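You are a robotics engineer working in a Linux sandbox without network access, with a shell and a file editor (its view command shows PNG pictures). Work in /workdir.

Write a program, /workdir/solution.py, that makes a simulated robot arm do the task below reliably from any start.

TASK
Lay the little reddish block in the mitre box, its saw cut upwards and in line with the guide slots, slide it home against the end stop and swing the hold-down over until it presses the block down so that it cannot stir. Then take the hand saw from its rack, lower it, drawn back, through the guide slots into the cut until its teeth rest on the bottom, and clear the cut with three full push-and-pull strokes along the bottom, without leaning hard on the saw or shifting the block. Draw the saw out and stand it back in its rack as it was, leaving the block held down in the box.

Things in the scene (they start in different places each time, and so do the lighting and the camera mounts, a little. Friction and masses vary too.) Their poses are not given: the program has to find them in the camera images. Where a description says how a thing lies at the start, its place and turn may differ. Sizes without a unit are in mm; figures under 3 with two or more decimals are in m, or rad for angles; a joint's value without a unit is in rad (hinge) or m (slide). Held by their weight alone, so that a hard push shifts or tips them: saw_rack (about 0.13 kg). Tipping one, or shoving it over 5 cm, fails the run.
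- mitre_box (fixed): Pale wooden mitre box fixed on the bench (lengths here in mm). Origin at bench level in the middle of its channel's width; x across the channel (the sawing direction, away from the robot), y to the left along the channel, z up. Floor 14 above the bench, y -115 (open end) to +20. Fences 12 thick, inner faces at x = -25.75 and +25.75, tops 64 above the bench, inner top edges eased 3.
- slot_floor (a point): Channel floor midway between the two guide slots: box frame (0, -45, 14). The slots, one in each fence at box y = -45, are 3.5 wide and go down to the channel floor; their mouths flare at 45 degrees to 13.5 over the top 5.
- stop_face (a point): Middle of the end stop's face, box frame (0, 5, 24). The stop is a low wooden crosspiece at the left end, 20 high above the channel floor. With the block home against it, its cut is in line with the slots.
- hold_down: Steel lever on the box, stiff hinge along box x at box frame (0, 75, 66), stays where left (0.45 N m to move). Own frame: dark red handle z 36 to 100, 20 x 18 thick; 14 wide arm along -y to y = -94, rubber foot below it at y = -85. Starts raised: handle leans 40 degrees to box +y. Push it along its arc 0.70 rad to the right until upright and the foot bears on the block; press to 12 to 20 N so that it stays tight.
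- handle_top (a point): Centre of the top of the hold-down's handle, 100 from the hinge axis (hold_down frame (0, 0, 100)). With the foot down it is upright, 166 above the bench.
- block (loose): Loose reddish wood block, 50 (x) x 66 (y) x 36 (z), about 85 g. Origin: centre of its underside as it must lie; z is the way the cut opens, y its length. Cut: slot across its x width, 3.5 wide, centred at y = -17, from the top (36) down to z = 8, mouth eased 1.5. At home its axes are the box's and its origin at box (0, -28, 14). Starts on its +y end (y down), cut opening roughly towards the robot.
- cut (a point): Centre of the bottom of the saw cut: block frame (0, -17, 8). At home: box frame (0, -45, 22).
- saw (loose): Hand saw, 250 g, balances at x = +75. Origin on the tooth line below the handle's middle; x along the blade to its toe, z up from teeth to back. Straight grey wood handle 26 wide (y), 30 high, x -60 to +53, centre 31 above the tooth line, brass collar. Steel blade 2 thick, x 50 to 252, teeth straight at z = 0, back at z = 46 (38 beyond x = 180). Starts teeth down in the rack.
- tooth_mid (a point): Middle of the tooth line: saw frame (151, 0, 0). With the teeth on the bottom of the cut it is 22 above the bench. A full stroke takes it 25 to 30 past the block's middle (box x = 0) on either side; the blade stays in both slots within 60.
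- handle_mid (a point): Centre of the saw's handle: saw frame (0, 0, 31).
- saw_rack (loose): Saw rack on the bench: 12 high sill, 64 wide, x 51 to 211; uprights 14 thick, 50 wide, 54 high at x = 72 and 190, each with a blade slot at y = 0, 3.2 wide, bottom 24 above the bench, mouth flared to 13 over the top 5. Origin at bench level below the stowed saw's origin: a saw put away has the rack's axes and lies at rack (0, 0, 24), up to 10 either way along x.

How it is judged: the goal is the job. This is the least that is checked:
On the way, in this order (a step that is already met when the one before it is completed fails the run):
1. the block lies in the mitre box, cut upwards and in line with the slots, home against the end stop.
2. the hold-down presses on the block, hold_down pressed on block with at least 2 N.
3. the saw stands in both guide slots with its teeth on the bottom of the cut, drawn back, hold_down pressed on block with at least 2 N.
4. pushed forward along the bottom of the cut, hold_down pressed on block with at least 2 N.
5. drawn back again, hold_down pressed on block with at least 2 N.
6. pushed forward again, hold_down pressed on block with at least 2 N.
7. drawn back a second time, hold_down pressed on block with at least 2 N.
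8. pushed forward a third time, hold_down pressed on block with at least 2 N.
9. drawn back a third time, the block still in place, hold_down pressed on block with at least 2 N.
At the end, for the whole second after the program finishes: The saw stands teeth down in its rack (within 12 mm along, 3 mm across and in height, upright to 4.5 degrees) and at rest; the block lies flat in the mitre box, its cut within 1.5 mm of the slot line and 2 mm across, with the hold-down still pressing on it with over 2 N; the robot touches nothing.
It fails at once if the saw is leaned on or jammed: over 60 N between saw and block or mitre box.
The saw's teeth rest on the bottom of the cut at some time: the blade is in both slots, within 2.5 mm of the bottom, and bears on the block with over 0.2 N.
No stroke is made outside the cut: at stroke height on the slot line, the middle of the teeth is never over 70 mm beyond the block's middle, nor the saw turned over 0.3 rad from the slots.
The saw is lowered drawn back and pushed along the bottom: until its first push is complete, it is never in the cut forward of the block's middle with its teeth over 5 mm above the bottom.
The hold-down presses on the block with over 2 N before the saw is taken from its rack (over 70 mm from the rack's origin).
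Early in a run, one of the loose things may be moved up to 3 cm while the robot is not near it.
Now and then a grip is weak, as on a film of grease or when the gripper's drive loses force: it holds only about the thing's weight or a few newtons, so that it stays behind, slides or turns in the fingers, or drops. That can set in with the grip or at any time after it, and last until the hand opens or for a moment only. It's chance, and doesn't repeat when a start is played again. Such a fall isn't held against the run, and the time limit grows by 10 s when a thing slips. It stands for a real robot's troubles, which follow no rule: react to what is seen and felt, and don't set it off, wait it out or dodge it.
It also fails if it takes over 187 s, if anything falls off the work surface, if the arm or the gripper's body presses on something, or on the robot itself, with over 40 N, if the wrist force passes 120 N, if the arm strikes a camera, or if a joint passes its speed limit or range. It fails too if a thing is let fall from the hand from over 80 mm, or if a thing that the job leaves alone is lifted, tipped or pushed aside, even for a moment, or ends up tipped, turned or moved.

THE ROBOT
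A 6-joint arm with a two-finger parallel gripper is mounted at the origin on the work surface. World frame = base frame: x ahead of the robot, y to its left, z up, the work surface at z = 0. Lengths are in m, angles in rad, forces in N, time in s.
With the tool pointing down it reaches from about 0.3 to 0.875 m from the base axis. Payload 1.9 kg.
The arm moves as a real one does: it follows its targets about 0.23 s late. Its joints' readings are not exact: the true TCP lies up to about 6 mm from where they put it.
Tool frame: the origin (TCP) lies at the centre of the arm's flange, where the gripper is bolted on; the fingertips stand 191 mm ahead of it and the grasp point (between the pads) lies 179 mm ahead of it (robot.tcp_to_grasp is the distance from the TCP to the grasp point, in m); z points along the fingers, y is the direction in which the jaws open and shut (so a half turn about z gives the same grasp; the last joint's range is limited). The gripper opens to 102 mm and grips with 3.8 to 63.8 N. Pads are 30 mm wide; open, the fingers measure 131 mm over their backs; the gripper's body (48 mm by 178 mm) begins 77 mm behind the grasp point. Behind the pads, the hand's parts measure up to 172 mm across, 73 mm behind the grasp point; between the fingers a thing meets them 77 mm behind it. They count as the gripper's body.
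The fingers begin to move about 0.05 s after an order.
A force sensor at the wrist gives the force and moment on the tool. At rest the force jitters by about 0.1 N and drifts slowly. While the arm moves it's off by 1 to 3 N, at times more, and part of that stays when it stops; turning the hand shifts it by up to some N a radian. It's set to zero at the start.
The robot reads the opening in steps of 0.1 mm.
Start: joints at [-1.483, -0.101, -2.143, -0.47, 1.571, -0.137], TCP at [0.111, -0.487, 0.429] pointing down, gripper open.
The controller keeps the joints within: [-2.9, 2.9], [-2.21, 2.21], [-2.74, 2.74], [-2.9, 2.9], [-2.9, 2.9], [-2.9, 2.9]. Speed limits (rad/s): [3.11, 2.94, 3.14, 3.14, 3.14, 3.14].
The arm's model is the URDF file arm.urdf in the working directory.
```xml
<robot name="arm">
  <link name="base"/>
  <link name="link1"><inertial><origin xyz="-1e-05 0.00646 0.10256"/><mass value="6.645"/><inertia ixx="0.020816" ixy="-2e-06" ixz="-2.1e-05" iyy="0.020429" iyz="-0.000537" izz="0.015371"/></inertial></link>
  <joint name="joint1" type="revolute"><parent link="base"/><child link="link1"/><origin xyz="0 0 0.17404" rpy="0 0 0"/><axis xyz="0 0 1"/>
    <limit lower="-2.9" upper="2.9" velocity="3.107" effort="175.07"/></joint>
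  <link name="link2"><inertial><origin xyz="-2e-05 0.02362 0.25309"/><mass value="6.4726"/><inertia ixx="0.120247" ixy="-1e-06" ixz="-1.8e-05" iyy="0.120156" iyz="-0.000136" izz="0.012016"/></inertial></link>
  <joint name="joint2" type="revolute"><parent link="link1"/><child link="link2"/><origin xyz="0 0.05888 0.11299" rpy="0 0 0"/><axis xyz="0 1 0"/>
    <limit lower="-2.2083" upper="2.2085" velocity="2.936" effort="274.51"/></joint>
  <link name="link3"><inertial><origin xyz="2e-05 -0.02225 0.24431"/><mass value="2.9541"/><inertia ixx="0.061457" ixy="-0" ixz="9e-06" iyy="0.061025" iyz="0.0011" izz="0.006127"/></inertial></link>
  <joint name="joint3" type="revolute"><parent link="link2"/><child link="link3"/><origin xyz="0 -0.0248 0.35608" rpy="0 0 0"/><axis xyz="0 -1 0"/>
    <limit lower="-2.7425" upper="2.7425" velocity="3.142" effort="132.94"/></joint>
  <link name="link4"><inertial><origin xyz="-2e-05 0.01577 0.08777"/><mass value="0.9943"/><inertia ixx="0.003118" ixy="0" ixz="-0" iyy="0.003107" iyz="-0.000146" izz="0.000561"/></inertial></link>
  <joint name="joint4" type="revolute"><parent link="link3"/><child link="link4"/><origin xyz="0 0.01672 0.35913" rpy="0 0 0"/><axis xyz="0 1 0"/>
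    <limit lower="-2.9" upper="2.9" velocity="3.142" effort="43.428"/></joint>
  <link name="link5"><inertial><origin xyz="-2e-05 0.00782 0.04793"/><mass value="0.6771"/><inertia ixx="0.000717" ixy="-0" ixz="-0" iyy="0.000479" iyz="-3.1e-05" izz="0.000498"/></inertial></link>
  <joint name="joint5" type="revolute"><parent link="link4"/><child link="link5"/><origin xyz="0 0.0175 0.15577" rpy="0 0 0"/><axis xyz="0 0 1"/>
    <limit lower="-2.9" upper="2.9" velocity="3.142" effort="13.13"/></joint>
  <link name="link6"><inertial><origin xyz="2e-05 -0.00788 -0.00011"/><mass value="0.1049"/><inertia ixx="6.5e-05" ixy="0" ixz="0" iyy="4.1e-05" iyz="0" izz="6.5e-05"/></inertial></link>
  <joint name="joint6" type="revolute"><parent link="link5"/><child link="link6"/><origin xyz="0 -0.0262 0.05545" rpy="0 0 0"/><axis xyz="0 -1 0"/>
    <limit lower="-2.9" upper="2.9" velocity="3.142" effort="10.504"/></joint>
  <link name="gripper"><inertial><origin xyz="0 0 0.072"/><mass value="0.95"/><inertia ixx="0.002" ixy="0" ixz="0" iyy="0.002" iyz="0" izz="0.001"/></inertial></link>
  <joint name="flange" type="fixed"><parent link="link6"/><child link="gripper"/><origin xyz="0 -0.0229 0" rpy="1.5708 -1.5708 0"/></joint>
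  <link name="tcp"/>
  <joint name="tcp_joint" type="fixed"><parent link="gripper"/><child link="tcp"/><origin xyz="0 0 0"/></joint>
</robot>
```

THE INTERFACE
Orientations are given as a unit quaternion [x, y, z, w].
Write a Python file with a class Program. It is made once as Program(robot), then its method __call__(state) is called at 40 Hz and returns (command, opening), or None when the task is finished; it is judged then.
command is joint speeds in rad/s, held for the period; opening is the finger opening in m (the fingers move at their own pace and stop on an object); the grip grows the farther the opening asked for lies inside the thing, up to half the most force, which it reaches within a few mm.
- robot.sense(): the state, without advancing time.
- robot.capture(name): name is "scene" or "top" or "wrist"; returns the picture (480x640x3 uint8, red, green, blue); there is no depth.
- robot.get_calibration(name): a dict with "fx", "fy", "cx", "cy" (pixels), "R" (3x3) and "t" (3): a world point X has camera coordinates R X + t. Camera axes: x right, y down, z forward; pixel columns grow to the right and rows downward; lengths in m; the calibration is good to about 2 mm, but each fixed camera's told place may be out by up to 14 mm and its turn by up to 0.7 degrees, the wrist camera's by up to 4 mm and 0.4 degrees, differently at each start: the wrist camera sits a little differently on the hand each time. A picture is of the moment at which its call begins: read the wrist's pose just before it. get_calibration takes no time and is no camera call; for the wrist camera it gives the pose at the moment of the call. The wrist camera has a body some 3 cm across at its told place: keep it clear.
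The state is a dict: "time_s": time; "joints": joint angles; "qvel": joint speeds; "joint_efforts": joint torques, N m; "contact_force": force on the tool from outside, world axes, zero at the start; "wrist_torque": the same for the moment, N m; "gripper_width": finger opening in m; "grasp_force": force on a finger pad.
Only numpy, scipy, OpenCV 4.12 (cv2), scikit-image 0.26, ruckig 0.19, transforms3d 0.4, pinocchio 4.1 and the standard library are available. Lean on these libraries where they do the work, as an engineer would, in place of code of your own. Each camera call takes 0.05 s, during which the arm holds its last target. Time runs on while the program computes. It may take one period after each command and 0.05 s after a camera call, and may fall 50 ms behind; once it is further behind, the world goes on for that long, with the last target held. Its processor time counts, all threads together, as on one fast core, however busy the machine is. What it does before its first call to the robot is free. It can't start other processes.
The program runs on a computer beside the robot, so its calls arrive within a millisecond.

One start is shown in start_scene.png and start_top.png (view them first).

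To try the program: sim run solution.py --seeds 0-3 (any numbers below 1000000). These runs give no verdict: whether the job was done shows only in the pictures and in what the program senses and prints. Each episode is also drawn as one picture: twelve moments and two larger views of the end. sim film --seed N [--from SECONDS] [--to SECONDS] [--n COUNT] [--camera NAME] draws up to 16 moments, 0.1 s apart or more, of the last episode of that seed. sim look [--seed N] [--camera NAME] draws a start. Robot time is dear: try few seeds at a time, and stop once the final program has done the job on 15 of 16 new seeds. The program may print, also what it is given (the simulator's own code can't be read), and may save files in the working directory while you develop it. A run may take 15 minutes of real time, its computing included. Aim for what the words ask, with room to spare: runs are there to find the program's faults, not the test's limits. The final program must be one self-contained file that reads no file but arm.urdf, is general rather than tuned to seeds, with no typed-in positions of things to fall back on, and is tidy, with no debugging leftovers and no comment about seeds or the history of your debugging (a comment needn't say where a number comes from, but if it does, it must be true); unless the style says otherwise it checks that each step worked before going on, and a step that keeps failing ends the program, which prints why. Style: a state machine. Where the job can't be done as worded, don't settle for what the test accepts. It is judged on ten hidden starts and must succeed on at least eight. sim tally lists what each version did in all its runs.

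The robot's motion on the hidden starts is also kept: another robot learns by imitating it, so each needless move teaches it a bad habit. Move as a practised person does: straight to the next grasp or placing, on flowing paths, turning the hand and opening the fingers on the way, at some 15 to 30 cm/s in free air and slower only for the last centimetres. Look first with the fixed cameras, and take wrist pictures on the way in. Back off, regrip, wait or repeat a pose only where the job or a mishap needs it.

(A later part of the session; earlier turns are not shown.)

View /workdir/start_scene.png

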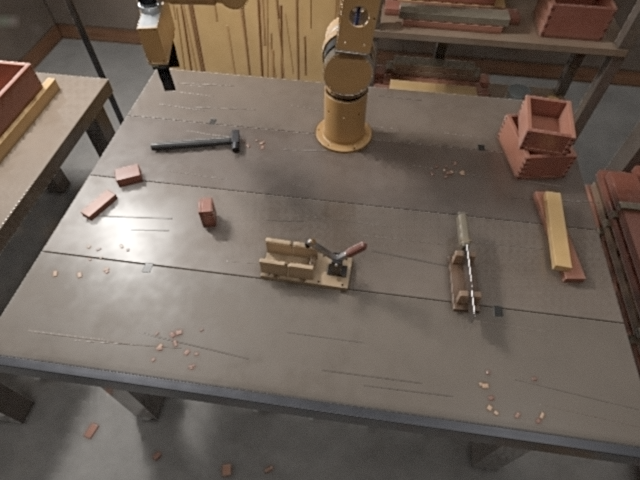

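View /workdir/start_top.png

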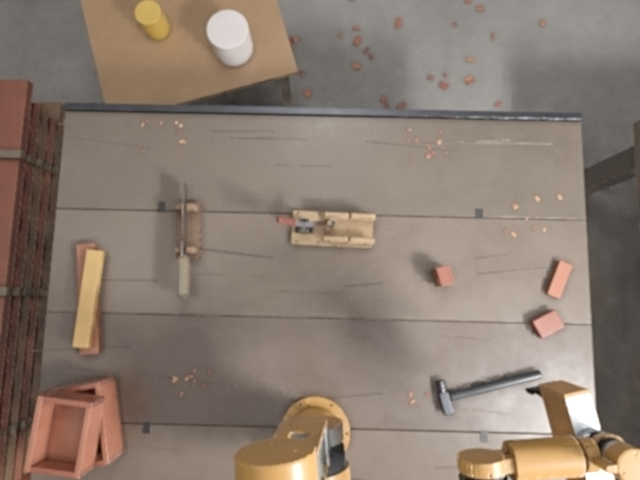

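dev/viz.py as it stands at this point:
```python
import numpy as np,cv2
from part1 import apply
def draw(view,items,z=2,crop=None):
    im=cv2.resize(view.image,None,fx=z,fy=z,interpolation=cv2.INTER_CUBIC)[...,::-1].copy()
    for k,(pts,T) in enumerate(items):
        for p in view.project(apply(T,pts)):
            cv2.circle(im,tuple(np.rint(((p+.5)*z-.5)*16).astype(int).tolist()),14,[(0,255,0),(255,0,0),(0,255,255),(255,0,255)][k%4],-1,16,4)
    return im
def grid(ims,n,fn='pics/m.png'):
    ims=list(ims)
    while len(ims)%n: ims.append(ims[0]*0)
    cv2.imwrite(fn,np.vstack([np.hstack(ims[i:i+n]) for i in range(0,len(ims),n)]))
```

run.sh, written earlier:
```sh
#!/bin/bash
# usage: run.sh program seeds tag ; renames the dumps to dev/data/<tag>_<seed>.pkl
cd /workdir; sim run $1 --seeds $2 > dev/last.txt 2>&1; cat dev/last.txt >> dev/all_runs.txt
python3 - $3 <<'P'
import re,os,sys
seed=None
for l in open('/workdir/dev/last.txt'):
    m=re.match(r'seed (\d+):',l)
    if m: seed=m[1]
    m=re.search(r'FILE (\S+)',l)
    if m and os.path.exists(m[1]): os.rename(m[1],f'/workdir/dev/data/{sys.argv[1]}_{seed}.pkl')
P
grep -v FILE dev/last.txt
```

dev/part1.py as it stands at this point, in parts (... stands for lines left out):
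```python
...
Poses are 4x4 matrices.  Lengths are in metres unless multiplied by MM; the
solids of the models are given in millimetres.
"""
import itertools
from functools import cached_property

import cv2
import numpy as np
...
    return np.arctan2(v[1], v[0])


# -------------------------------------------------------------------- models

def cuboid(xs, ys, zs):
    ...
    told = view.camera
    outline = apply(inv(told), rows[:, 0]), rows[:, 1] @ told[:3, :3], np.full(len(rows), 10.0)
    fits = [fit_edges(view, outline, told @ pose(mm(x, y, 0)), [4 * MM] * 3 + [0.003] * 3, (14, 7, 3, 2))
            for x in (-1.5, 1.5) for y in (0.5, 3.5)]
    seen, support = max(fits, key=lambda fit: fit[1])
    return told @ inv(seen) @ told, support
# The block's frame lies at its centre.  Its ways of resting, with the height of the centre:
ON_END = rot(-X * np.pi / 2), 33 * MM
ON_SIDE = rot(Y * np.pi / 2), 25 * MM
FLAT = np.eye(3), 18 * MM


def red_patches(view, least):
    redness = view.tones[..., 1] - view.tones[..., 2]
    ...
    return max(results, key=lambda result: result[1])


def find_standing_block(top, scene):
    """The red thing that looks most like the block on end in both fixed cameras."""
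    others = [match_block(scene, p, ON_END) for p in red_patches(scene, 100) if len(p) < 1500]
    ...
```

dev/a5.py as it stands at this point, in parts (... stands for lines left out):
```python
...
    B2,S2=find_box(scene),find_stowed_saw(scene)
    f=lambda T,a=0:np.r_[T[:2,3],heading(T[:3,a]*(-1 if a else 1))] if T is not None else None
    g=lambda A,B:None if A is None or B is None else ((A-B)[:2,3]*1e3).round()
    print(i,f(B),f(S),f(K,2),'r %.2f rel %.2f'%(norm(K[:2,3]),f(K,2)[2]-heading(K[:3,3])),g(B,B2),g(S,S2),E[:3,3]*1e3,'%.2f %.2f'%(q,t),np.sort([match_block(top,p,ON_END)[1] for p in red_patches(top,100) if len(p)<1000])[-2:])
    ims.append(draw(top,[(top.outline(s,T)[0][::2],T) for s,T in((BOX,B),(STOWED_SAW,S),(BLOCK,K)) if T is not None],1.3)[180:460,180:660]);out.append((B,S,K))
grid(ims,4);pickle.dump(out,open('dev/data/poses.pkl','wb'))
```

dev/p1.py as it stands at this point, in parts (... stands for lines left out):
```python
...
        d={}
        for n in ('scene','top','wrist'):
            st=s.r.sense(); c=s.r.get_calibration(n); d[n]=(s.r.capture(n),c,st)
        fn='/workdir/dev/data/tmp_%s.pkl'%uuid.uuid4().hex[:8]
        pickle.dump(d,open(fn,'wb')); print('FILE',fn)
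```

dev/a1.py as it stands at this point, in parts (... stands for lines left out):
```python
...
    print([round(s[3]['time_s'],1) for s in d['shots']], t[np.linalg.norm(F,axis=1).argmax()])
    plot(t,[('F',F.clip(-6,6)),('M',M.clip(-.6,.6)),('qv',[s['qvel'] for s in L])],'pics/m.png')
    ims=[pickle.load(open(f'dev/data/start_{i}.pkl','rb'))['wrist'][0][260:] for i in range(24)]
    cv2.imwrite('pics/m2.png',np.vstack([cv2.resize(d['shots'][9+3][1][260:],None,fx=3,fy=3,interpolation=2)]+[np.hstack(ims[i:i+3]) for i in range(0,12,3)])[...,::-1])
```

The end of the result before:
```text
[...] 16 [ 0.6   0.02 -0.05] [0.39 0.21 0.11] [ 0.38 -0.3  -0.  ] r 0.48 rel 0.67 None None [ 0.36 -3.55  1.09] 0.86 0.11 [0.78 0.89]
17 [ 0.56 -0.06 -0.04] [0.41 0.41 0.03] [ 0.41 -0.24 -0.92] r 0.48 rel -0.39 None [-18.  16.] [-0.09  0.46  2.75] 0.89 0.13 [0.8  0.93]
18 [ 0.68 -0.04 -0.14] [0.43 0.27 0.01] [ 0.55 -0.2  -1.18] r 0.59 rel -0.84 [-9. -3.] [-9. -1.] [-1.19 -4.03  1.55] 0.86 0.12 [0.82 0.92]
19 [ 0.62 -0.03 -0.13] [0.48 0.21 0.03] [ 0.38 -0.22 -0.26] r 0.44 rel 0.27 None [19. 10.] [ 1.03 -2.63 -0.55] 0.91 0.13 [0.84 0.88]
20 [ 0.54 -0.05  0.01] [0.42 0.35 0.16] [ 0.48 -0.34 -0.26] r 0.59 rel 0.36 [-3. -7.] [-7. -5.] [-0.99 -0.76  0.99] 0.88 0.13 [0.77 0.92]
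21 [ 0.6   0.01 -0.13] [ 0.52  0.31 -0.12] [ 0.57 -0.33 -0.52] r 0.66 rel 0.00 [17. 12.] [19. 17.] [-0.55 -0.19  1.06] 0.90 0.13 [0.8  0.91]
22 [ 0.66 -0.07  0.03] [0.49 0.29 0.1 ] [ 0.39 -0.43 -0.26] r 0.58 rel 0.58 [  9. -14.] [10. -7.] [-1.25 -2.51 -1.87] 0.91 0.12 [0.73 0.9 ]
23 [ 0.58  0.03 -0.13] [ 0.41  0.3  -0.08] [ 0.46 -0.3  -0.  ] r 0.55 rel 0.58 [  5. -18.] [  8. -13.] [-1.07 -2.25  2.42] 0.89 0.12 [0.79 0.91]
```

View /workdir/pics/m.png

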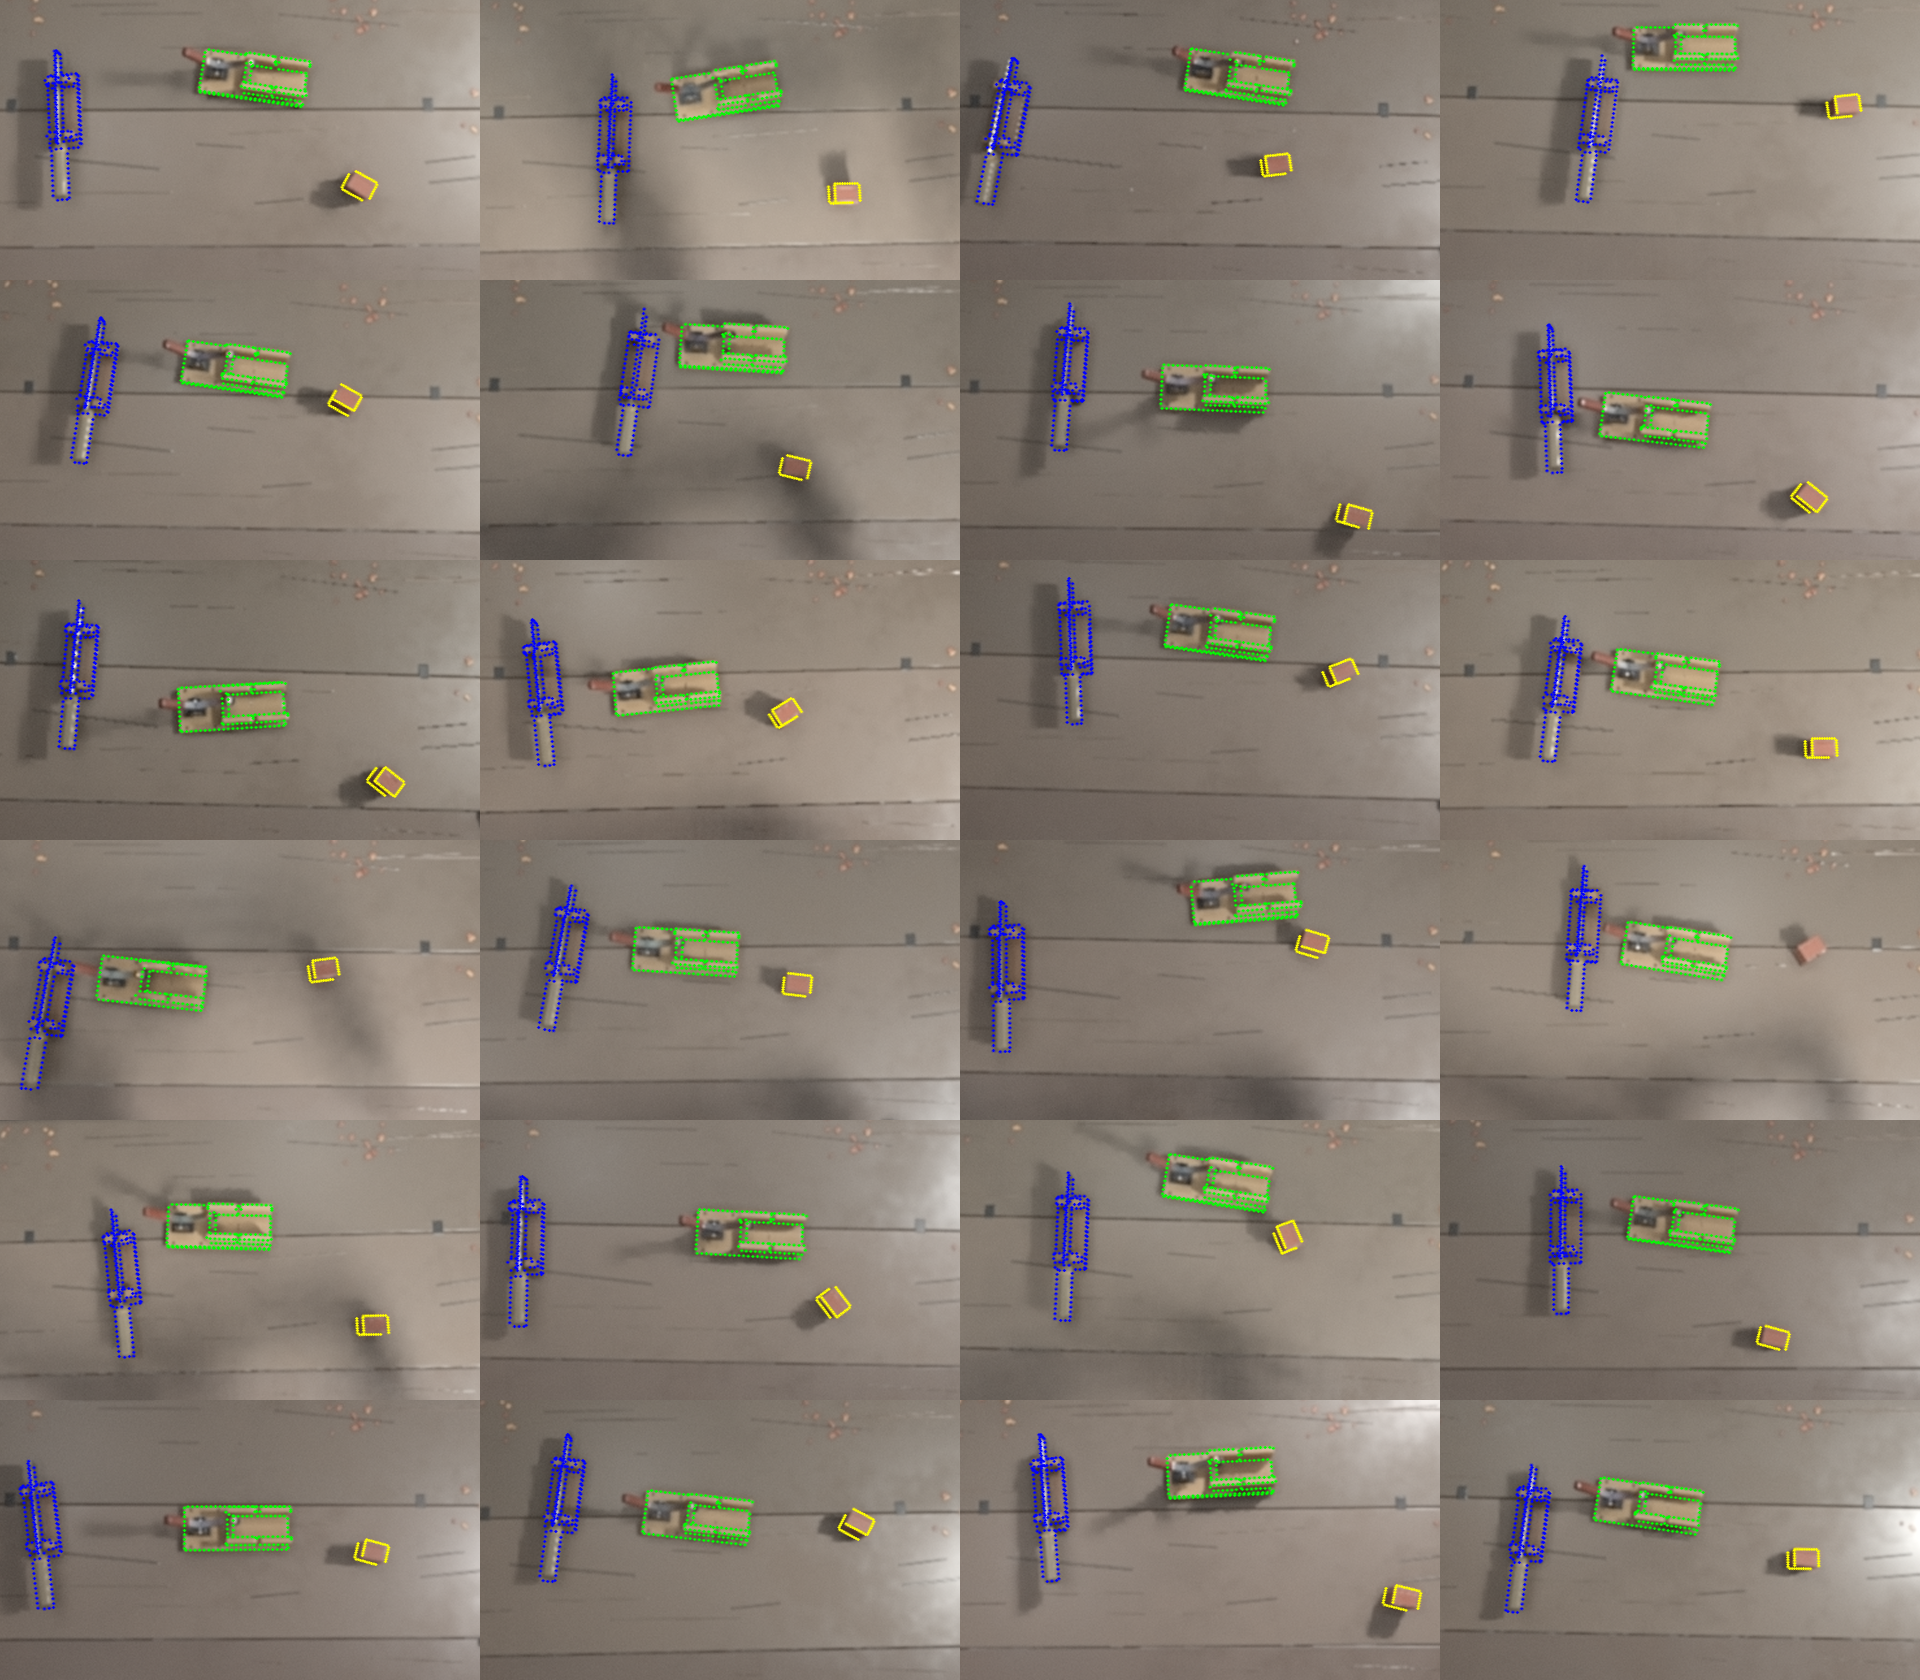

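```bash
cd /workdir; python3 - <<'E'
s=open('dev/part1.py').read()
s=s.replace("for x in (-1.5, 1.5) for y in (0.5, 3.5)]","for x in (-1.5, 1.5) for y in (-2, 0.5, 3, 5)]")
i=s.index("def find_standing_block")
s=s[:i]+'''def standing_blocks(top, scene):
    """Red things taken as the block on end, each with a mark for its likeness in both cameras."""
    for T, overlap in (match_block(top, p, ON_END) for p in red_patches(top, 100) if len(p) < 1000):
        if within_reach(T[:3, 3]) and overlap > 0.55:
            T, _ = fit_edges(top, top.outline(BLOCK, T), T, ON_BENCH[:5] + [0.2], (2, 2), RED_EDGE)
            marks = [search_edges(view, BLOCK, T, radius, gains=RED_EDGE)[1]
                     for view, radius in ((top, 0.005), (scene, 0.04))]
            yield T, 3 * overlap + sum(marks)


def find_standing_block(top, scene):
    T, _ = max(standing_blocks(top, scene), key=lambda result: result[1], default=(None, 0))
    return T if T is None or T[:3, 2] @ T[:3, 3] < 0 else T @ pose(rotation=rot(Y * np.pi))
'''
open('dev/part1.py','w').write(s)
s=open('dev/a5.py').read()
s=s.replace("np.sort([match_block(top,p,ON_END)[1] for p in red_patches(top,100) if len(p)<1000])[-2:]","np.sort([m for _,m in standing_blocks(top,scene)])")
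open('dev/a5.py','w').write(s)
E
python3 dev/a5.py
cat > dev/part2.py <<'E'


# -------------------------------------------------------------------- motion

FAST, BRISK = 0.28, 0.16
SPIN = 1.3


class Stroke:
    """A straight shift and turn of the hand that speeds up and slows down smoothly."""

    def __init__(self, shift, turn, speed, duration):
        self.shift, self.turn, self.time = shift, turn, 0.0
        cruise = max(norm(shift) / speed, norm(turn) / SPIN, DT)
        self.ramp = max(min(0.45, np.sqrt(0.3 * cruise)), min(0.45, duration / 2))
        self.cruise = max(cruise, self.ramp, duration - self.ramp)

    @property
    def left(self):
        return self.cruise + self.ramp - self.time

    @property
    def done(self):
        def ramped(t):
            u = np.clip(t / self.ramp, 0, 1)
            return self.ramp * (u ** 3 - u ** 4 / 2) + max(t - self.ramp, 0)

        return (ramped(self.time) - ramped(self.time - self.cruise)) / self.cruise


class Arm:
    """Kinematics, and the joint speeds that take the hand along the sum of its strokes.

    A stroke begun before the last one has ended rounds the corner between them,
    or corrects the aim without a stop.
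    """

    LEAD = 0.11          # seconds of the arm's lag that the command makes up for
    JOINT_SPEED = 2.3

    def __init__(self):
        self.model = pin.buildModelFromUrdf("arm.urdf")
        self.data = self.model.createData()
        self.frame = self.model.getFrameId("tcp")
        self.limits = self.model.upperPositionLimit - 0.03
        self.strokes = []

    def start(self, joints, tcp_to_grasp):
        self.model.frames[self.frame].placement *= pin.SE3(pose(Z * tcp_to_grasp))
        self.joints, self.sent = joints.copy(), joints.copy()
        self.origin = self.hand_at(joints)

    def hand_at(self, joints):
        pin.framesForwardKinematics(self.model, self.data, joints)
        return self.data.oMf[self.frame].homogeneous

    def solve(self, hand, joints, steps=40):
        """Joints near the given ones that put the hand there, and the error that is left."""
        for _ in range(steps):
            now = self.hand_at(joints)
            error = np.r_[hand[:3, 3] - now[:3, 3], turn_between(now, hand)]
            if norm(error) < 1e-6:
                break
            J = pin.computeFrameJacobian(self.model, self.data, joints, self.frame, pin.LOCAL_WORLD_ALIGNED)
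            step = np.linalg.solve(J.T @ J + 1e-5 * np.eye(6), J.T @ error)
            joints = np.clip(joints + step / max(1, np.abs(step).max() / 0.3), -self.limits, self.limits)
        return joints, norm(error)

    def can_reach(self, hand):
        """Whether the hand can be there with the wrist clear of the bench and the robot's base."""
        bearing = heading(hand[:3, 3])
        twist = np.clip((bearing - heading(np.cross(Z, hand[:3, 1])) + np.pi) % (2 * np.pi) - np.pi, -2.5, 2.5)
        joints, error = self.solve(hand, np.array([bearing, 0.5, -1.9, -0.83, np.pi / 2, twist]), 20)
        wrist = self.data.oMi[4].translation
        return (error < 1e-4 and np.all(np.abs(joints) < self.limits - 0.04) and joints[2] < -0.35
                and 0.3 < joints[4] < 2.84 and wrist[2] > 0.095 and norm(wrist[:2]) > 0.14)

    def _with(self, shares):
        T = self.origin
        for stroke, share in zip(self.strokes, shares):
            T = pose(T[:3, 3] + share * stroke.shift, rot(share * stroke.turn) @ T[:3, :3])
        return T

    @property
    def aim(self):
        """Where the hand is told to be now."""
        return self._with(s.done for s in self.strokes)

    @property
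    def goal(self):
        """Where the hand will be when all strokes have ended."""
        return self._with(itertools.repeat(1.0))

    @property
    def time_left(self):
        return max((s.left for s in self.strokes), default=0.0)

    def move(self, hand, speed=FAST, duration=0.0):
        goal = self.goal
        self.strokes.append(Stroke(hand[:3, 3] - goal[:3, 3], turn_between(goal, hand), speed, duration))

    def move_by(self, offset, speed=FAST):
        self.move(shifted(self.goal, offset), speed)

    def nudge(self, shift, turn=(0, 0, 0)):
        self.origin = pose(self.origin[:3, 3] + shift, rot(turn) @ self.origin[:3, :3])

    def halt(self):
        self.origin, self.strokes = self.aim, []

    def command(self, pace):
        for stroke in self.strokes:
            stroke.time += DT * pace
        while self.strokes and self.strokes[0].left <= 0:
            self.origin = self._with([1.0])
            self.strokes.pop(0)
        joints, _ = self.solve(self.aim, self.joints, 4)
        wanted = np.clip(joints + (joints - self.joints) * self.LEAD / DT, -self.limits, self.limits)
        speeds = (wanted - self.sent) / DT
        speeds /= max(1, np.abs(speeds).max() / self.JOINT_SPEED)
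        self.joints, self.sent = joints, self.sent + speeds * DT
        return speeds
E
cat > dev/part3.py <<'E'


# ------------------------------------------------------------------- the job

DOWN = rot(X * np.pi)                      # hand pointing down, jaws along y, camera towards +x
RAISED = 0.70                              # lean of the hold-down's handle at the start
BLOCK_HOME = pose(mm(0, -28, 32))          # in the box's frame
BLOCK_LAID = pose(mm(0, -109, 32))         # at the open end, the fingers just outside the fences
SAW_GRIP = pose(mm(26, 0, 31), DOWN)       # the hand in the saw's frame
HALF_STROKE = 28.5 * MM


def end_grip(slant, flipped=False):
    """The hand, in the block's frame, holding its -y end; the fingers slant from +y towards -z."""
    fingers, jaws = rot(-X * slant) @ Y, X if flipped else -X
    return pose(mm(0, -28, 2), np.c_[np.cross(jaws, fingers), jaws, fingers])


def saw_in_cut(box, travel):
    """The saw with its teeth on the bottom and their middle `travel` past the block's middle."""
    return box @ pose(mm(-151, -45, 22) + X * travel)


class Mishap(Exception):
    """A step did not work; `state` is the one that puts it right, or None if none can."""

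    def __init__(self, why, state=None):
        super().__init__(why)
        self.state = state


class Program:
    """Each state is a generator that yields once a control period and returns the next state."""

    MOST_TRIES = 4

    def __init__(self, robot):
        self.arm = Arm()
        self.robot = robot
        self.state = robot.sense()
        self.arm.start(np.array(self.state["joints"]), robot.tcp_to_grasp)
        self.opening, self.pace = self.state["gripper_width"], 1.0
        self.loads, self.zero = deque(maxlen=8), np.zeros(6)
        self.lean = RAISED
        self.machine = self.run()

    def __call__(self, state):
        self.state = state
        self.loads.append(np.r_[state["contact_force"], state["wrist_torque"]])
        try:
            next(self.machine)
        except StopIteration:
            return None
        return self.arm.command(self.pace), self.opening

    def run(self):
        state, mishaps = self.survey, Counter()
        while state:
            self.say(state.__name__)
            try:
                state = yield from state()
            except Mishap as mishap:
                self.say(mishap)
                yield from self.brake()
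                mishaps[state] += 1
                if mishap.state is None or mishaps[state] >= self.MOST_TRIES:
                    self.say(f"giving up in {state.__name__}: {mishap}")
                    return
                state = mishap.state
        self.say("job done")

    def say(self, text):
        print(f"{self.state['time_s']:6.2f} s  {text}")

    # Senses

    @property
    def hand(self):
        return self.arm.hand_at(np.array(self.state["joints"]))

    @property
    def width(self):
        return self.state["gripper_width"]

    def look(self, name="wrist"):
        self.state = self.robot.sense()
        calibration = self.robot.get_calibration(name)
        image = self.robot.capture(name)
        camera = inv(pose(calibration["t"], calibration["R"])) @ self.camera_errors[name]
        return View(image, calibration, camera, hand_parts(self.hand, self.width))

    def tare(self):
        self.zero = np.mean(self.loads, axis=0)

    def load(self, periods=2):
        """Force and moment on the hand since the last tare."""
        return np.split(np.mean(list(self.loads)[-periods:], axis=0) - self.zero, 2)

    def push_on(self, point, direction):
        """Force along a direction at a point, told from the moment, which is the steadier reading."""
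        lever = np.cross(point - apply(self.hand, -Z * self.robot.tcp_to_grasp), direction)
        return self.load()[1] @ lever / (lever @ lever)

    def refit_box(self, view, radius, screens=()):
        """Correct the box's pose by a wrist picture; returns whether the box was recognised."""
        box, _ = search_edges(view, BOX, self.box, radius, screens=screens)
        for reaches in ((8, 5, 3), (3, 2)):
            outline = view.outline(BOX, box, [(LEVER, lever_pose(box, self.lean)), *screens])
            box, support = fit_edges(view, outline, level(box), NEAR_BENCH, reaches)
        self.dbg("box", view, outline, box, support)
        if support > 0.35:
            self.box = box
        return support > 0.35

    # Moves

    def wait(self, seconds):
        for _ in range(round(seconds / DT)):
            yield

    def travel(self, until=0.0):
        """Go on until the strokes under way have only so many seconds left."""
        while self.arm.time_left > until:
            yield

    def brake(self):
        while self.arm.strokes and self.pace > 0:
            self.pace -= 0.125
            yield
        self.arm.halt()
        self.pace = 1.0

    def close_on(self, size):
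        """Shut the fingers; returns whether they stopped on something of this size."""
        self.opening = max(size - 15 * MM, 0)
        widths = deque(maxlen=4)
        for period in range(40):
            yield
            widths.append(self.width)
            if period > 6 and np.ptp(widths) < 0.25 * MM:
                break
        return abs(self.width - size) < 3 * MM

    def feel_along(self, direction, expected, overrun, resistance, enough, speed, creep, give=None):
        """Advance, slowing to a creep where contact is expected, until the resistance is enough.

        Returns how far beyond the expected place that was, or None if nothing was met.
        """
        gone = rate = 0.0
        while gone < expected + overrun:
            share = resistance() / enough
            if share >= 1:
                return gone - expected
            allowed = min(speed, creep + 4 * max(expected - 2 * MM - gone, 0))
            rate = min(allowed * np.clip(1.2 - share, 0.25, 1), rate + 0.4 * DT)
            gone += rate * DT
            self.arm.nudge(direction * rate * DT)
            if give:
                give()
            yield
        return None

    def give_way(self, point, direction):
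        """Yield a little to a sideways force."""
        force = self.push_on(point, direction)
        force -= np.clip(force, -0.25, 0.25)
        self.arm.nudge(direction * np.clip(force * 1.0, -8, 8) * MM * DT)

    # States

    def survey(self):
        self.camera_errors = dict.fromkeys(("top", "scene", "wrist"), np.eye(4))
        top, scene, wrist = map(self.look, self.camera_errors)
        wrist.camera = inv(self.hand) @ wrist.camera
        mount, support = calibrate_mount(wrist, self.width)
        if support > 0.6:
            self.camera_errors["wrist"] = inv(wrist.camera) @ mount
        self.box, self.rack = find_box(top), find_stowed_saw(top)
        self.block = find_standing_block(top, scene)
        yield
        if any(thing is None for thing in (self.box, self.rack, self.block)):
            raise Mishap("the box, the saw or the block is not to be seen", self.survey)
        return self.fetch_block

    def refit_block(self, view, radius):
        rest = ON_END
        matches = [match_block(view, p, rest) for p in red_patches(view, 1500)]
        matches = [(T, o) for T, o in matches if norm(T[:3, 3] - self.block[:3, 3]) < radius]
        T, overlap = max(matches, key=lambda m: m[1], default=(self.block, 0))
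        T = min((T @ pose(rotation=R) for R in HALF_TURNS), key=lambda S: norm(turn_between(S, self.block)))
        for reaches in ((10, 6, 4), (3, 2)):
            outline = view.outline(BLOCK, T)
            T, support = fit_edges(view, outline, T, [.01, .01, .001, .003, .003, .1], reaches, RED_EDGE)
        self.dbg("block %.2f" % overlap, view, outline, T, support)
        if support > 0.4:
            self.block = T
        return support > 0.4

    def fetch_block(self):
        grip = end_grip(np.radians(30))
        self.opening = 0.102
        self.arm.move(shifted(self.block @ grip, Z * 0.06))
        for left, radius in ((0.65, 0.07), (0.15, 0.05)):
            yield from self.travel(left)
            seen = self.refit_block(self.look(), radius)
            self.arm.move(shifted(self.block @ grip, Z * 0.06), duration=0.45)
        if not seen:
            raise Mishap("the block is not where it was seen")
        self.opening = 0.072
        self.arm.move(self.block @ grip, BRISK)
        yield from self.travel()
        if not (yield from self.close_on(50 * MM)):
            raise Mishap("the fingers missed the block")
        self.held = inv(grip)
        return self.lay_block

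    def refit_held(self, view, shape, gains):
        T = self.hand @ self.held
        for reaches in ((8, 5), (3, 2)):
            outline = view.outline(shape, T)
            T, support = fit_edges(view, outline, T, [.003, .0005, .003, .003, .05, .003], reaches, gains, self.hand[:3, :3])
        self.dbg("held", view, outline, T, support, self.hand @ self.held)

    def lay_block(self):
        def above(height):
            return shifted(self.box @ BLOCK_LAID @ inv(self.held), Z * height)

        self.arm.move_by(Z * 0.085)
        yield from self.travel(0.3)
        self.arm.move(above(0.075))
        for left, radius, height in ((0.3, 0.03, 0.06), (0.0, 0.006, 0.056)):
            yield from self.travel(left)
            view = self.look()
            self.refit_held(view, BLOCK, RED_EDGE)
            seen = self.refit_box(view, radius, [(BLOCK, self.hand @ self.held)])
            self.arm.move(above(height), duration=left + 0.2)
        if not seen:
            raise Mishap("the box is not where it was seen")
        yield from self.travel()
        yield from self.wait(0.1)
        self.tare()
        beyond = yield from self.feel_along(
            -Z, 0.056, 0.005, lambda: self.push_on(self.hand[:3, 3], Z), 3.0, 0.06, 0.008,
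            lambda: self.give_way(self.hand[:3, 3], self.box[:3, 0]))
        self.say(f"beyond {beyond}")
        if beyond is not None and beyond < -0.006:
            raise Mishap("the block caught on a fence")
        self.opening = 0.062
        yield from self.wait(0.2)
        return self.slide_home

    def slide_home(self):
        along = self.box[:3, 1]
        self.arm.move(self.box @ pose(mm(0, -168, 36), end_grip(np.radians(68))[:3, :3]), BRISK)
        yield from self.travel(0.05)
        self.opening = 0.0
        yield from self.wait(0.3)
        self.tare()
        beyond = yield from self.feel_along(
            along, 0.0887, 0.008, lambda: self.push_on(self.hand[:3, 3], -along), 5.0, 0.1, 0.008)
        self.say(f"beyond {beyond}")
        if beyond is None or beyond < -0.005:
            raise Mishap("the block did not reach the end stop")
        self.arm.move_by(-along * 0.012, BRISK)
        yield from self.wait(0.1)
        return self.clamp

    def behind_handle(self, lean, gap):
        """The hand with the back of a shut finger so far from the top of the hold-down's handle."""
        corner = apply(lever_pose(np.eye(4), lean), mm(0, 9, 97))
        return self.box @ pose(corner + Y * (9.5 * MM + gap), DOWN)

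    def clamp(self):
        self.arm.move_by(Z * 0.07)
        yield from self.travel(0.3)
        self.arm.move(self.box @ pose(mm(-10, -40, 185), DOWN))
        yield from self.travel(0.4)
        self.arm.move(shifted(self.behind_handle(self.lean, 0.012), Z * 0.05))
        yield from self.wait(0.4)
        view = self.look()
        self.refit_box(view, 0.008, [(BLOCK, self.box @ BLOCK_HOME)])
        T = self.box @ BLOCK_HOME
        outline = view.outline(BLOCK, T, [(BOX, self.box), (LEVER, lever_pose(self.box, self.lean))])
        T, support = fit_edges(view, outline, T, [.0005, .01, .0002, 1e-4, 1e-4, .005], gains=RED_EDGE, axes=self.box[:3, :3])
        self.dbg("home", view, outline, T, support, self.box @ BLOCK_HOME)
        yield from self.travel(0.3)
        self.arm.move(self.behind_handle(self.lean, 0.005), BRISK)
        yield from self.travel()
        self.tare()
        start, along = self.lean, self.box[:3, 1]
        swing = Stroke(X * (start + 0.02) * 0.1, np.zeros(3), 0.07, 0)
        while swing.left > 0:
            swing.time += DT
            lean = start + 0.05 - swing.done * (start + 0.02)
            self.arm.origin = self.behind_handle(min(lean, start), max(lean - start, 0) * 0.1)
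            yield
            if self.push_on(self.hand[:3, 3], along) > 15:
                break
        beyond = yield from self.feel_along(
            -along, lean * 0.1, 0.015, lambda: self.push_on(self.hand[:3, 3], along), 17.5, 0.02, 0.01)
        yield from self.wait(0.15)
        self.say(f"beyond {beyond} {self.load()}")
        if beyond is None or beyond < -0.006:
            raise Mishap("the hold-down did not come down on the block")
        self.lean = 0.0
        self.arm.move_by(along * 0.03, BRISK)
        yield from self.travel(0.25)
        return self.fetch_saw

    def refit_rack(self, view, shape, radius, screens=()):
        T, _ = search_edges(view, shape, self.rack, radius, (-0.04, 0, 0.04), screens)
        for reaches in ((8, 5, 3), (3, 2)):
            outline = view.outline(shape, T, screens)
            T, support = fit_edges(view, outline, level(T), NEAR_BENCH, reaches)
        self.dbg("rack", view, outline, T, support)
        if support > 0.35:
            self.rack = T
        return support > 0.35

    def fetch_saw(self):
        def above(height):
            return self.rack @ pose(Z * (24 * MM + height)) @ SAW_GRIP

        self.arm.move(above(0.115))
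        yield from self.travel(0.3)
        self.opening = 0.07
        yield from self.travel(0.1)
        self.refit_rack(self.look(), STOWED_SAW, 0.04)
        self.arm.move(above(0.05), BRISK)
        yield from self.travel(0.2)
        if not self.refit_rack(self.look(), STOWED_SAW, 0.01):
            raise Mishap("the saw is not where it was seen")
        self.opening = 0.05
        self.arm.move(above(0), BRISK)
        yield from self.travel()
        self.tare()
        if not (yield from self.close_on(26 * MM)):
            raise Mishap("the fingers missed the saw")
        self.held = inv(SAW_GRIP)
        self.stowed = self.hand @ self.held
        self.refit_held(self.look(), SAW, ANY_EDGE)
        return self.enter_cut

    def blade_point(self, x):
        return apply(self.hand @ self.held, mm(x, 0, 10))

    def enter_cut(self):
        def above(height):
            return shifted(saw_in_cut(self.box, -HALF_STROKE) @ inv(self.held), Z * height)

        self.arm.move_by(Z * 0.165)
        yield from self.travel(0.35)
        self.arm.move(above(0.167))
        yield from self.travel(0.4)
        self.arm.move(above(0.05))
        yield from self.travel()
        self.refit_held(self.look(), SAW, ANY_EDGE)
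        yield from self.wait(0.15)
        self.tare()
        beyond = yield from self.feel_along(
            -Z, 0.05, 0.008, lambda: self.push_on(self.blade_point(165), Z), 1.5, 0.04, 0.006,
            lambda: self.give_way(self.blade_point(178), self.box[:3, 1]))
        self.say(f"beyond {beyond}")
        if beyond is None or beyond < -0.006:
            raise Mishap("the saw did not reach the bottom of the cut")
        return self.saw

    def saw(self):
        for sense in (1, -1) * 3:
            self.arm.move_by(self.box[:3, 0] * sense * 2 * HALF_STROKE, 0.09)
            while self.arm.strokes:
                self.give_way(apply(self.box, mm(0, -45, 35)), self.box[:3, 1])
                yield
        self.refit_held(self.look(), SAW, ANY_EDGE)
        return self.stow_saw

    def stow_saw(self):
        def above(height):
            return shifted(self.stowed @ inv(self.held), Z * height)

        self.arm.move_by(Z * 0.167)
        yield from self.travel(0.4)
        self.arm.move(above(0.165))
        yield from self.travel(0.35)
        self.arm.move(above(0.04))
        yield from self.travel()
        view = self.look()
        self.refit_held(view, SAW, ANY_EDGE)
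        self.refit_rack(view, RACK, 0.006, [(SAW, self.hand @ self.held)])
        yield from self.wait(0.15)
        self.tare()
        beyond = yield from self.feel_along(
            -Z, 0.04, 0.006, lambda: self.push_on(self.blade_point(130), Z), 1.5, 0.04, 0.008,
            lambda: self.give_way(self.blade_point(130), self.rack[:3, 1]))
        self.say(f"beyond {beyond}")
        self.opening = 0.06
        yield from self.wait(0.25)
        self.arm.move_by(Z * 0.1)
        yield from self.travel()
        self.refit_rack(self.look(), STOWED_SAW, 0.01)
        return None
E
python3 - <<'E'
s=open('/workdir/dev/part1.py').read()
s=s.replace("import itertools\n","import itertools\nfrom collections import Counter, deque\n")
s=s.replace('''# -------------------------------------------------------------------- models''','''def level(T):
    """T with its z axis made vertical."""
    return pose(T[:3, 3], rot(Z * heading(T[:3, 0])))


# -------------------------------------------------------------------- models''')
s=s.replace('''FLAT = np.eye(3), 18 * MM
''','''FLAT = np.eye(3), 18 * MM
HALF_TURNS = [np.eye(3), rot(X * np.pi), rot(Y * np.pi), rot(Z * np.pi)]
''')
open('/workdir/dev/part1.py','w').write(s)
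E
cat > dev/harness.py <<'E'


import pickle, uuid, traceback
_Base = Program
class Program(_Base):
    def __init__(self, robot):
        self._log, self._fits, self._views, self._said = [], [], [], []
        super().__init__(robot)
    def say(self, text):
        self._said.append((self.state['time_s'], str(text))); super().say(text)
    def look(self, name="wrist"):
        v = super().look(name)
        self._views.append(dict(name=name, image=v.image, camera=v.camera, focal=v.focal, centre=v.centre, state=self.state, hand=self.hand)); v._id = len(self._views) - 1
        return v
    def dbg(self, name, view, outline, T, support, ref=None):
        self._fits.append((name, view._id, outline[0], T, support))
        E = T if ref is None else inv(ref) @ T
        print("      %5.2f %-10s %.2f" % (self.state['time_s'], name, support), (E[:3, 3] * 1e3).round(1), np.degrees(pin.log3(E[:3, :3].copy())).round(2))
    def __call__(self, state):
        try:
            out = super().__call__(state)
        except Exception:
            print(traceback.format_exc()); out = None
        if out is not None and 'tamper' in globals():
            out = tamper(self, out)
        self._log.append(dict(state, hand=self.hand, aim=self.arm.aim, zero=self.zero, cmd=None if out is None else out[0]))
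        if out is None:
            fn = '/workdir/dev/data/tmp_%s.pkl' % uuid.uuid4().hex[:8]
            pickle.dump(dict(log=self._log, fits=self._fits, views=self._views, said=self._said, box=self.box), open(fn, 'wb')); print('FILE', fn)
        return out
np.set_printoptions(suppress=True, precision=3)
E
cat > dev/build.sh <<'E'
#!/bin/bash
cd /workdir; cat dev/part1.py dev/part2.py dev/part3.py > dev/full.py; cat dev/full.py dev/harness.py > dev/test.py; grep -v "self.dbg(" dev/full.py > solution.py
E
cat > dev/show.py <<'E'
import pickle,sys
sys.path.insert(0,'dev')
from part1 import *
from viz import *
from a1 import plot
def mk(v): return View(v['image'],dict(fx=v['focal'][0],fy=v['focal'][1],cx=v['centre'][0],cy=v['centre'][1]),v['camera'],hand_parts(v['hand'],v['state']['gripper_width']))
if __name__=='__main__':
    d=pickle.load(open(f'dev/data/{sys.argv[1]}.pkl','rb'));t0,t1=(float(a) for a in sys.argv[2:4]) if len(sys.argv)>2 else (0,999)
    ims=[]
    for i,v in enumerate(d['views']):
        if i<3 or not t0<=v['state']['time_s']<=t1: continue
        im=draw(mk(v),[(f[2],f[3]) for f in d['fits'] if f[1]==i],1);cv2.putText(im,'#%d %.2f '%(i,v['state']['time_s'])+' '.join('%s %.2f'%(f[0],f[4]) for f in d['fits'] if f[1]==i),(5,472),0,.55,(0,0,0),2);ims.append(im)
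    if ims: grid(ims[:15],3)
    L=[s for s in d['log'] if t0<=s['time_s']<=t1];t=np.array([s['time_s'] for s in L]);R=d['box'][:3,:3];A=lambda k:np.array([s[k] for s in L])
    plot(t,[('F box',(A('contact_force')-A('zero')[:,:3])@R),('M box',(A('wrist_torque')-A('zero')[:,3:])@R),('hand in box mm',apply(inv(d['box']),A('hand')[:,:3,3])*1e3),('aim-hand',((A('aim')-A('hand'))[:,:3,3]@R*1e3).clip(-6,6)),('w,gf',np.c_[A('gripper_width')*1e3,A('grasp_force')]),('speed',norm(np.gradient(A('hand')[:,:3,3],t,axis=0))),('q',A('joints'))],'pics/m2.png',H=220)
E
chmod +x dev/build.sh; dev/build.sh; dev/run.sh dev/test.py 0 r; python3 dev/show.py r_0
```

```text
0 [ 0.67 -0.07 -0.16] [0.47 0.33 0.07] [ 0.43 -0.29 -0.6 ] r 0.51 rel -0.01 [23. -1.] [26. -3.] [-2.47 -3.34  0.03] 0.88 0.15 [2.97 3.92]
1 [ 0.62 -0.03  0.13] [ 0.4   0.22 -0.03] [ 0.39 -0.27 -0.04] r 0.48 rel 0.56 [-22.  17.] [-18.  21.] [ 2.01 -2.62 -0.26] 0.93 0.13 [2.94 3.89]
2 [ 0.68 -0.12 -0.13] [ 0.45  0.39 -0.12] [ 0.48 -0.2   0.18] r 0.52 rel 0.58 [ 15. -14.] [ 17. -13.] [-1.16 -3.69 -1.8 ] 0.89 0.11 [2.78 4.01]
3 [ 0.71 -0.02  0.02] [ 0.43  0.17 -0.09] [ 0.58 -0.37  0.07] r 0.69 rel 0.64 [ -2. -11.] [-3. -6.] [-1.31 -1.07  1.17] 0.88 0.11 [2.92 3.8 ]
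4 [ 0.64 -0.01 -0.14] [ 0.48  0.31 -0.1 ] [ 0.56 -0.24 -0.61] r 0.61 rel -0.21 [1. 2.] [13. -0.] [-0.55  0.59 -3.38] 0.89 0.13 [2.94 3.87]
5 [ 0.67 -0.07 -0.08] [ 0.5   0.15 -0.15] [ 0.41 -0.19 -0.21] r 0.45 rel 0.23 [-4.  6.] [-2.  9.] [-1.31  1.82 -1.28] 0.82 0.13 [3.03 4.02]
6 [ 0.6  -0.07 -0.03] [ 0.52  0.24 -0.03] [ 0.33 -0.36 -0.22] r 0.49 rel 0.61 [-9. -5.] [-10.  -3.] [-2.38 -1.62  2.28] 0.88 0.12 [2.94 3.81]
7 [ 0.52  0.04 -0.08] [0.46 0.24 0.11] [ 0.37 -0.28 -0.68] r 0.47 rel -0.02 None [  7. -11.] [ 0.85 -0.93  0.33] 0.90 0.12 [2.06 2.93 3.96]
8 [ 0.51 -0.04  0.08] [ 0.47  0.3  -0.03] [ 0.36 -0.36 -0.68] r 0.51 rel 0.11 None [-16.   2.] [ 0.86 -2.05  0.08] 0.90 0.14 [2.93 3.86]
9 [0.57 0.09 0.07] [0.47 0.34 0.12] [ 0.5  -0.17  0.62] r 0.53 rel 0.94 None [22. -0.] [-2.   -2.01  0.65] 0.83 0.14 [1.73 2.   2.86 3.81]
10 [ 0.65 -0.08 -0.12] [0.5  0.22 0.08] [ 0.56 -0.34  0.5 ] r 0.66 rel 1.05 [ -6. -10.] [ -6. -10.] [ 1.51 -2.73 -2.99] 0.93 0.13 [2.92 3.77]
11 [ 0.56  0.02 -0.14] [ 0.44  0.25 -0.1 ] [ 0.41 -0.31 -0.01] r 0.51 rel 0.64 [-9. 11.] [-2. 12.] [-1.08 -3.76 -2.69] 0.87 0.14 [1.77 3.04 3.94]
12 [ 0.52  0.16 -0.11] [ 0.36  0.38 -0.12] [ 0.54 -0.21  0.13] r 0.58 rel 0.49 None [-10.  14.] [-0.65 -0.52  2.37] 0.87 0.14 [2.1  3.03 3.94]
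13 [ 0.59  0.06 -0.08] [ 0.48  0.33 -0.15] [ 0.51 -0.18 -0.15] r 0.54 rel 0.20 None [16. 12.] [-2.52 -2.12  1.5 ] 0.82 0.12 [2.96 4.11]
14 [ 0.68 -0.12  0.11] [0.4  0.37 0.07] [ 0.58 -0.27 -0.29] r 0.64 rel 0.14 [618. 678.] [1. 4.] [-1.88 -3.12 -0.15] 0.85 0.13 [2.83 3.92]
15 [ 0.58  0.   -0.14] [ 0.5   0.21 -0.03] [ 0.58 -0.29  0.55] r 0.65 rel 1.01 None [-2.  3.] [ 2.72 -0.6   1.96] 0.87 0.13 [2.98 3.7 ]
16 [ 0.6   0.02 -0.05] [0.39 0.21 0.11] [ 0.38 -0.3   0.09] r 0.48 rel 0.75 None None [ 0.36 -3.55  1.09] 0.86 0.12 [2.91 3.86]
17 [ 0.56 -0.06 -0.04] [0.41 0.41 0.03] [ 0.41 -0.24 -0.89] r 0.48 rel -0.37 None [-18.  16.] [-0.09  0.46  2.75] 0.89 0.12 [2.95 4.03]
18 [ 0.68 -0.04 -0.14] [0.43 0.27 0.01] [ 0.55 -0.2  -1.15] r 0.59 rel -0.81 [-9. -3.] [-9. -1.] [-1.18 -4.03  1.55] 0.86 0.13 [3.02 4.03]
19 [ 0.62 -0.03 -0.13] [0.48 0.21 0.03] [ 0.38 -0.22 -0.2 ] r 0.44 rel 0.33 None [19. 10.] [ 1.03 -2.63 -0.55] 0.91 0.13 [2.97 3.94]
20 [ 0.54 -0.05  0.01] [0.42 0.35 0.16] [ 0.48 -0.34 -0.23] r 0.59 rel 0.38 [-3. -7.] [-7. -5.] [-0.99 -0.76  0.99] 0.88 0.14 [2.17 2.76 3.89]
21 [ 0.6   0.01 -0.13] [ 0.52  0.31 -0.12] [ 0.57 -0.33 -0.49] r 0.66 rel 0.04 [17. 12.] [19. 17.] [-0.55 -0.19  1.06] 0.90 0.13 [2.91 3.95]
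22 [ 0.66 -0.07  0.03] [0.49 0.29 0.1 ] [ 0.39 -0.43 -0.21] r 0.58 rel 0.62 [  9. -14.] [10. -7.] [-1.25 -2.51 -1.87] 0.91 0.11 [2.77 3.94]
23 [ 0.58  0.03 -0.13] [ 0.41  0.3  -0.08] [ 0.46 -0.3  -0.07] r 0.55 rel 0.51 [  5. -18.] [  8. -13.] [-1.07 -2.25  2.42] 0.89 0.12 [2.89 3.95]
seed 0: ran (27.8 s)
  peaks (forces smoothed over 0.04 s; joint_speed as a share of its limit): {'wrist_N': 16.65, 'joint_speed': 0.66}
  printed:
      0.00 s  survey
      0.17 s  fetch_block
           1.40 block 0.92 0.86 [ 419.5 -288.7   32.9] [-82.47 -42.9   42.81]
           1.95 block 0.94 0.90 [ 419.1 -288.9   33.8] [-82.43 -42.78  42.78]
      2.98 s  lay_block
           4.90 held       0.87 [0.  1.8 0.3] [-0.03 -0.01 -0.  ]
           4.90 box        0.61 [657.7 -74.2   0.4] [-0.05 -0.03 -8.61]
           5.45 held       0.76 [-0.   1.2  0.4] [ 0.12 -0.01 -0.  ]
           5.45 box        0.65 [657.4 -74.2   0.3] [-0.07 -0.02 -8.62]
      7.53 s  beyond 0.0018074937164323096
      7.72 s  slide_home
     10.72 s  beyond 0.0014827527056359702
     10.82 s  clamp
          12.78 box        0.80 [657.3 -75.    0.4] [-0.02  0.03 -8.37]
          12.78 home       0.82 [ 0.4  0.3 -0. ] [0.   0.   0.02]
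     16.52 s  beyond 0.0029154853918909227 [array([ 6.258, 16.238,  1.053]), array([ 3.161, -1.168, -0.023])]
     16.75 s  fetch_saw
          18.32 rack       0.65 [458.8 318.5  -2.9] [-0.02 -0.    3.13]
          18.98 rack       0.60 [458.8 318.6  -3. ] [-0.03 -0.01  3.11]
          19.90 held       0.87 [-0.1 -0.2 -0.7] [ 0.11 -0.42  0.08]
     19.90 s  enter_cut
          22.95 held       0.79 [-0.3 -0.2 -0.7] [0.05 0.4  0.07]
     26.50 s  beyond None
     26.50 s  the saw did not reach the bottom of the cut
     26.50 s  giving up in enter_cut: the saw did not reach the bottom of the cut
seed 0 drawn, picture: /workdir/pics/film_28_0.png
1 run
```

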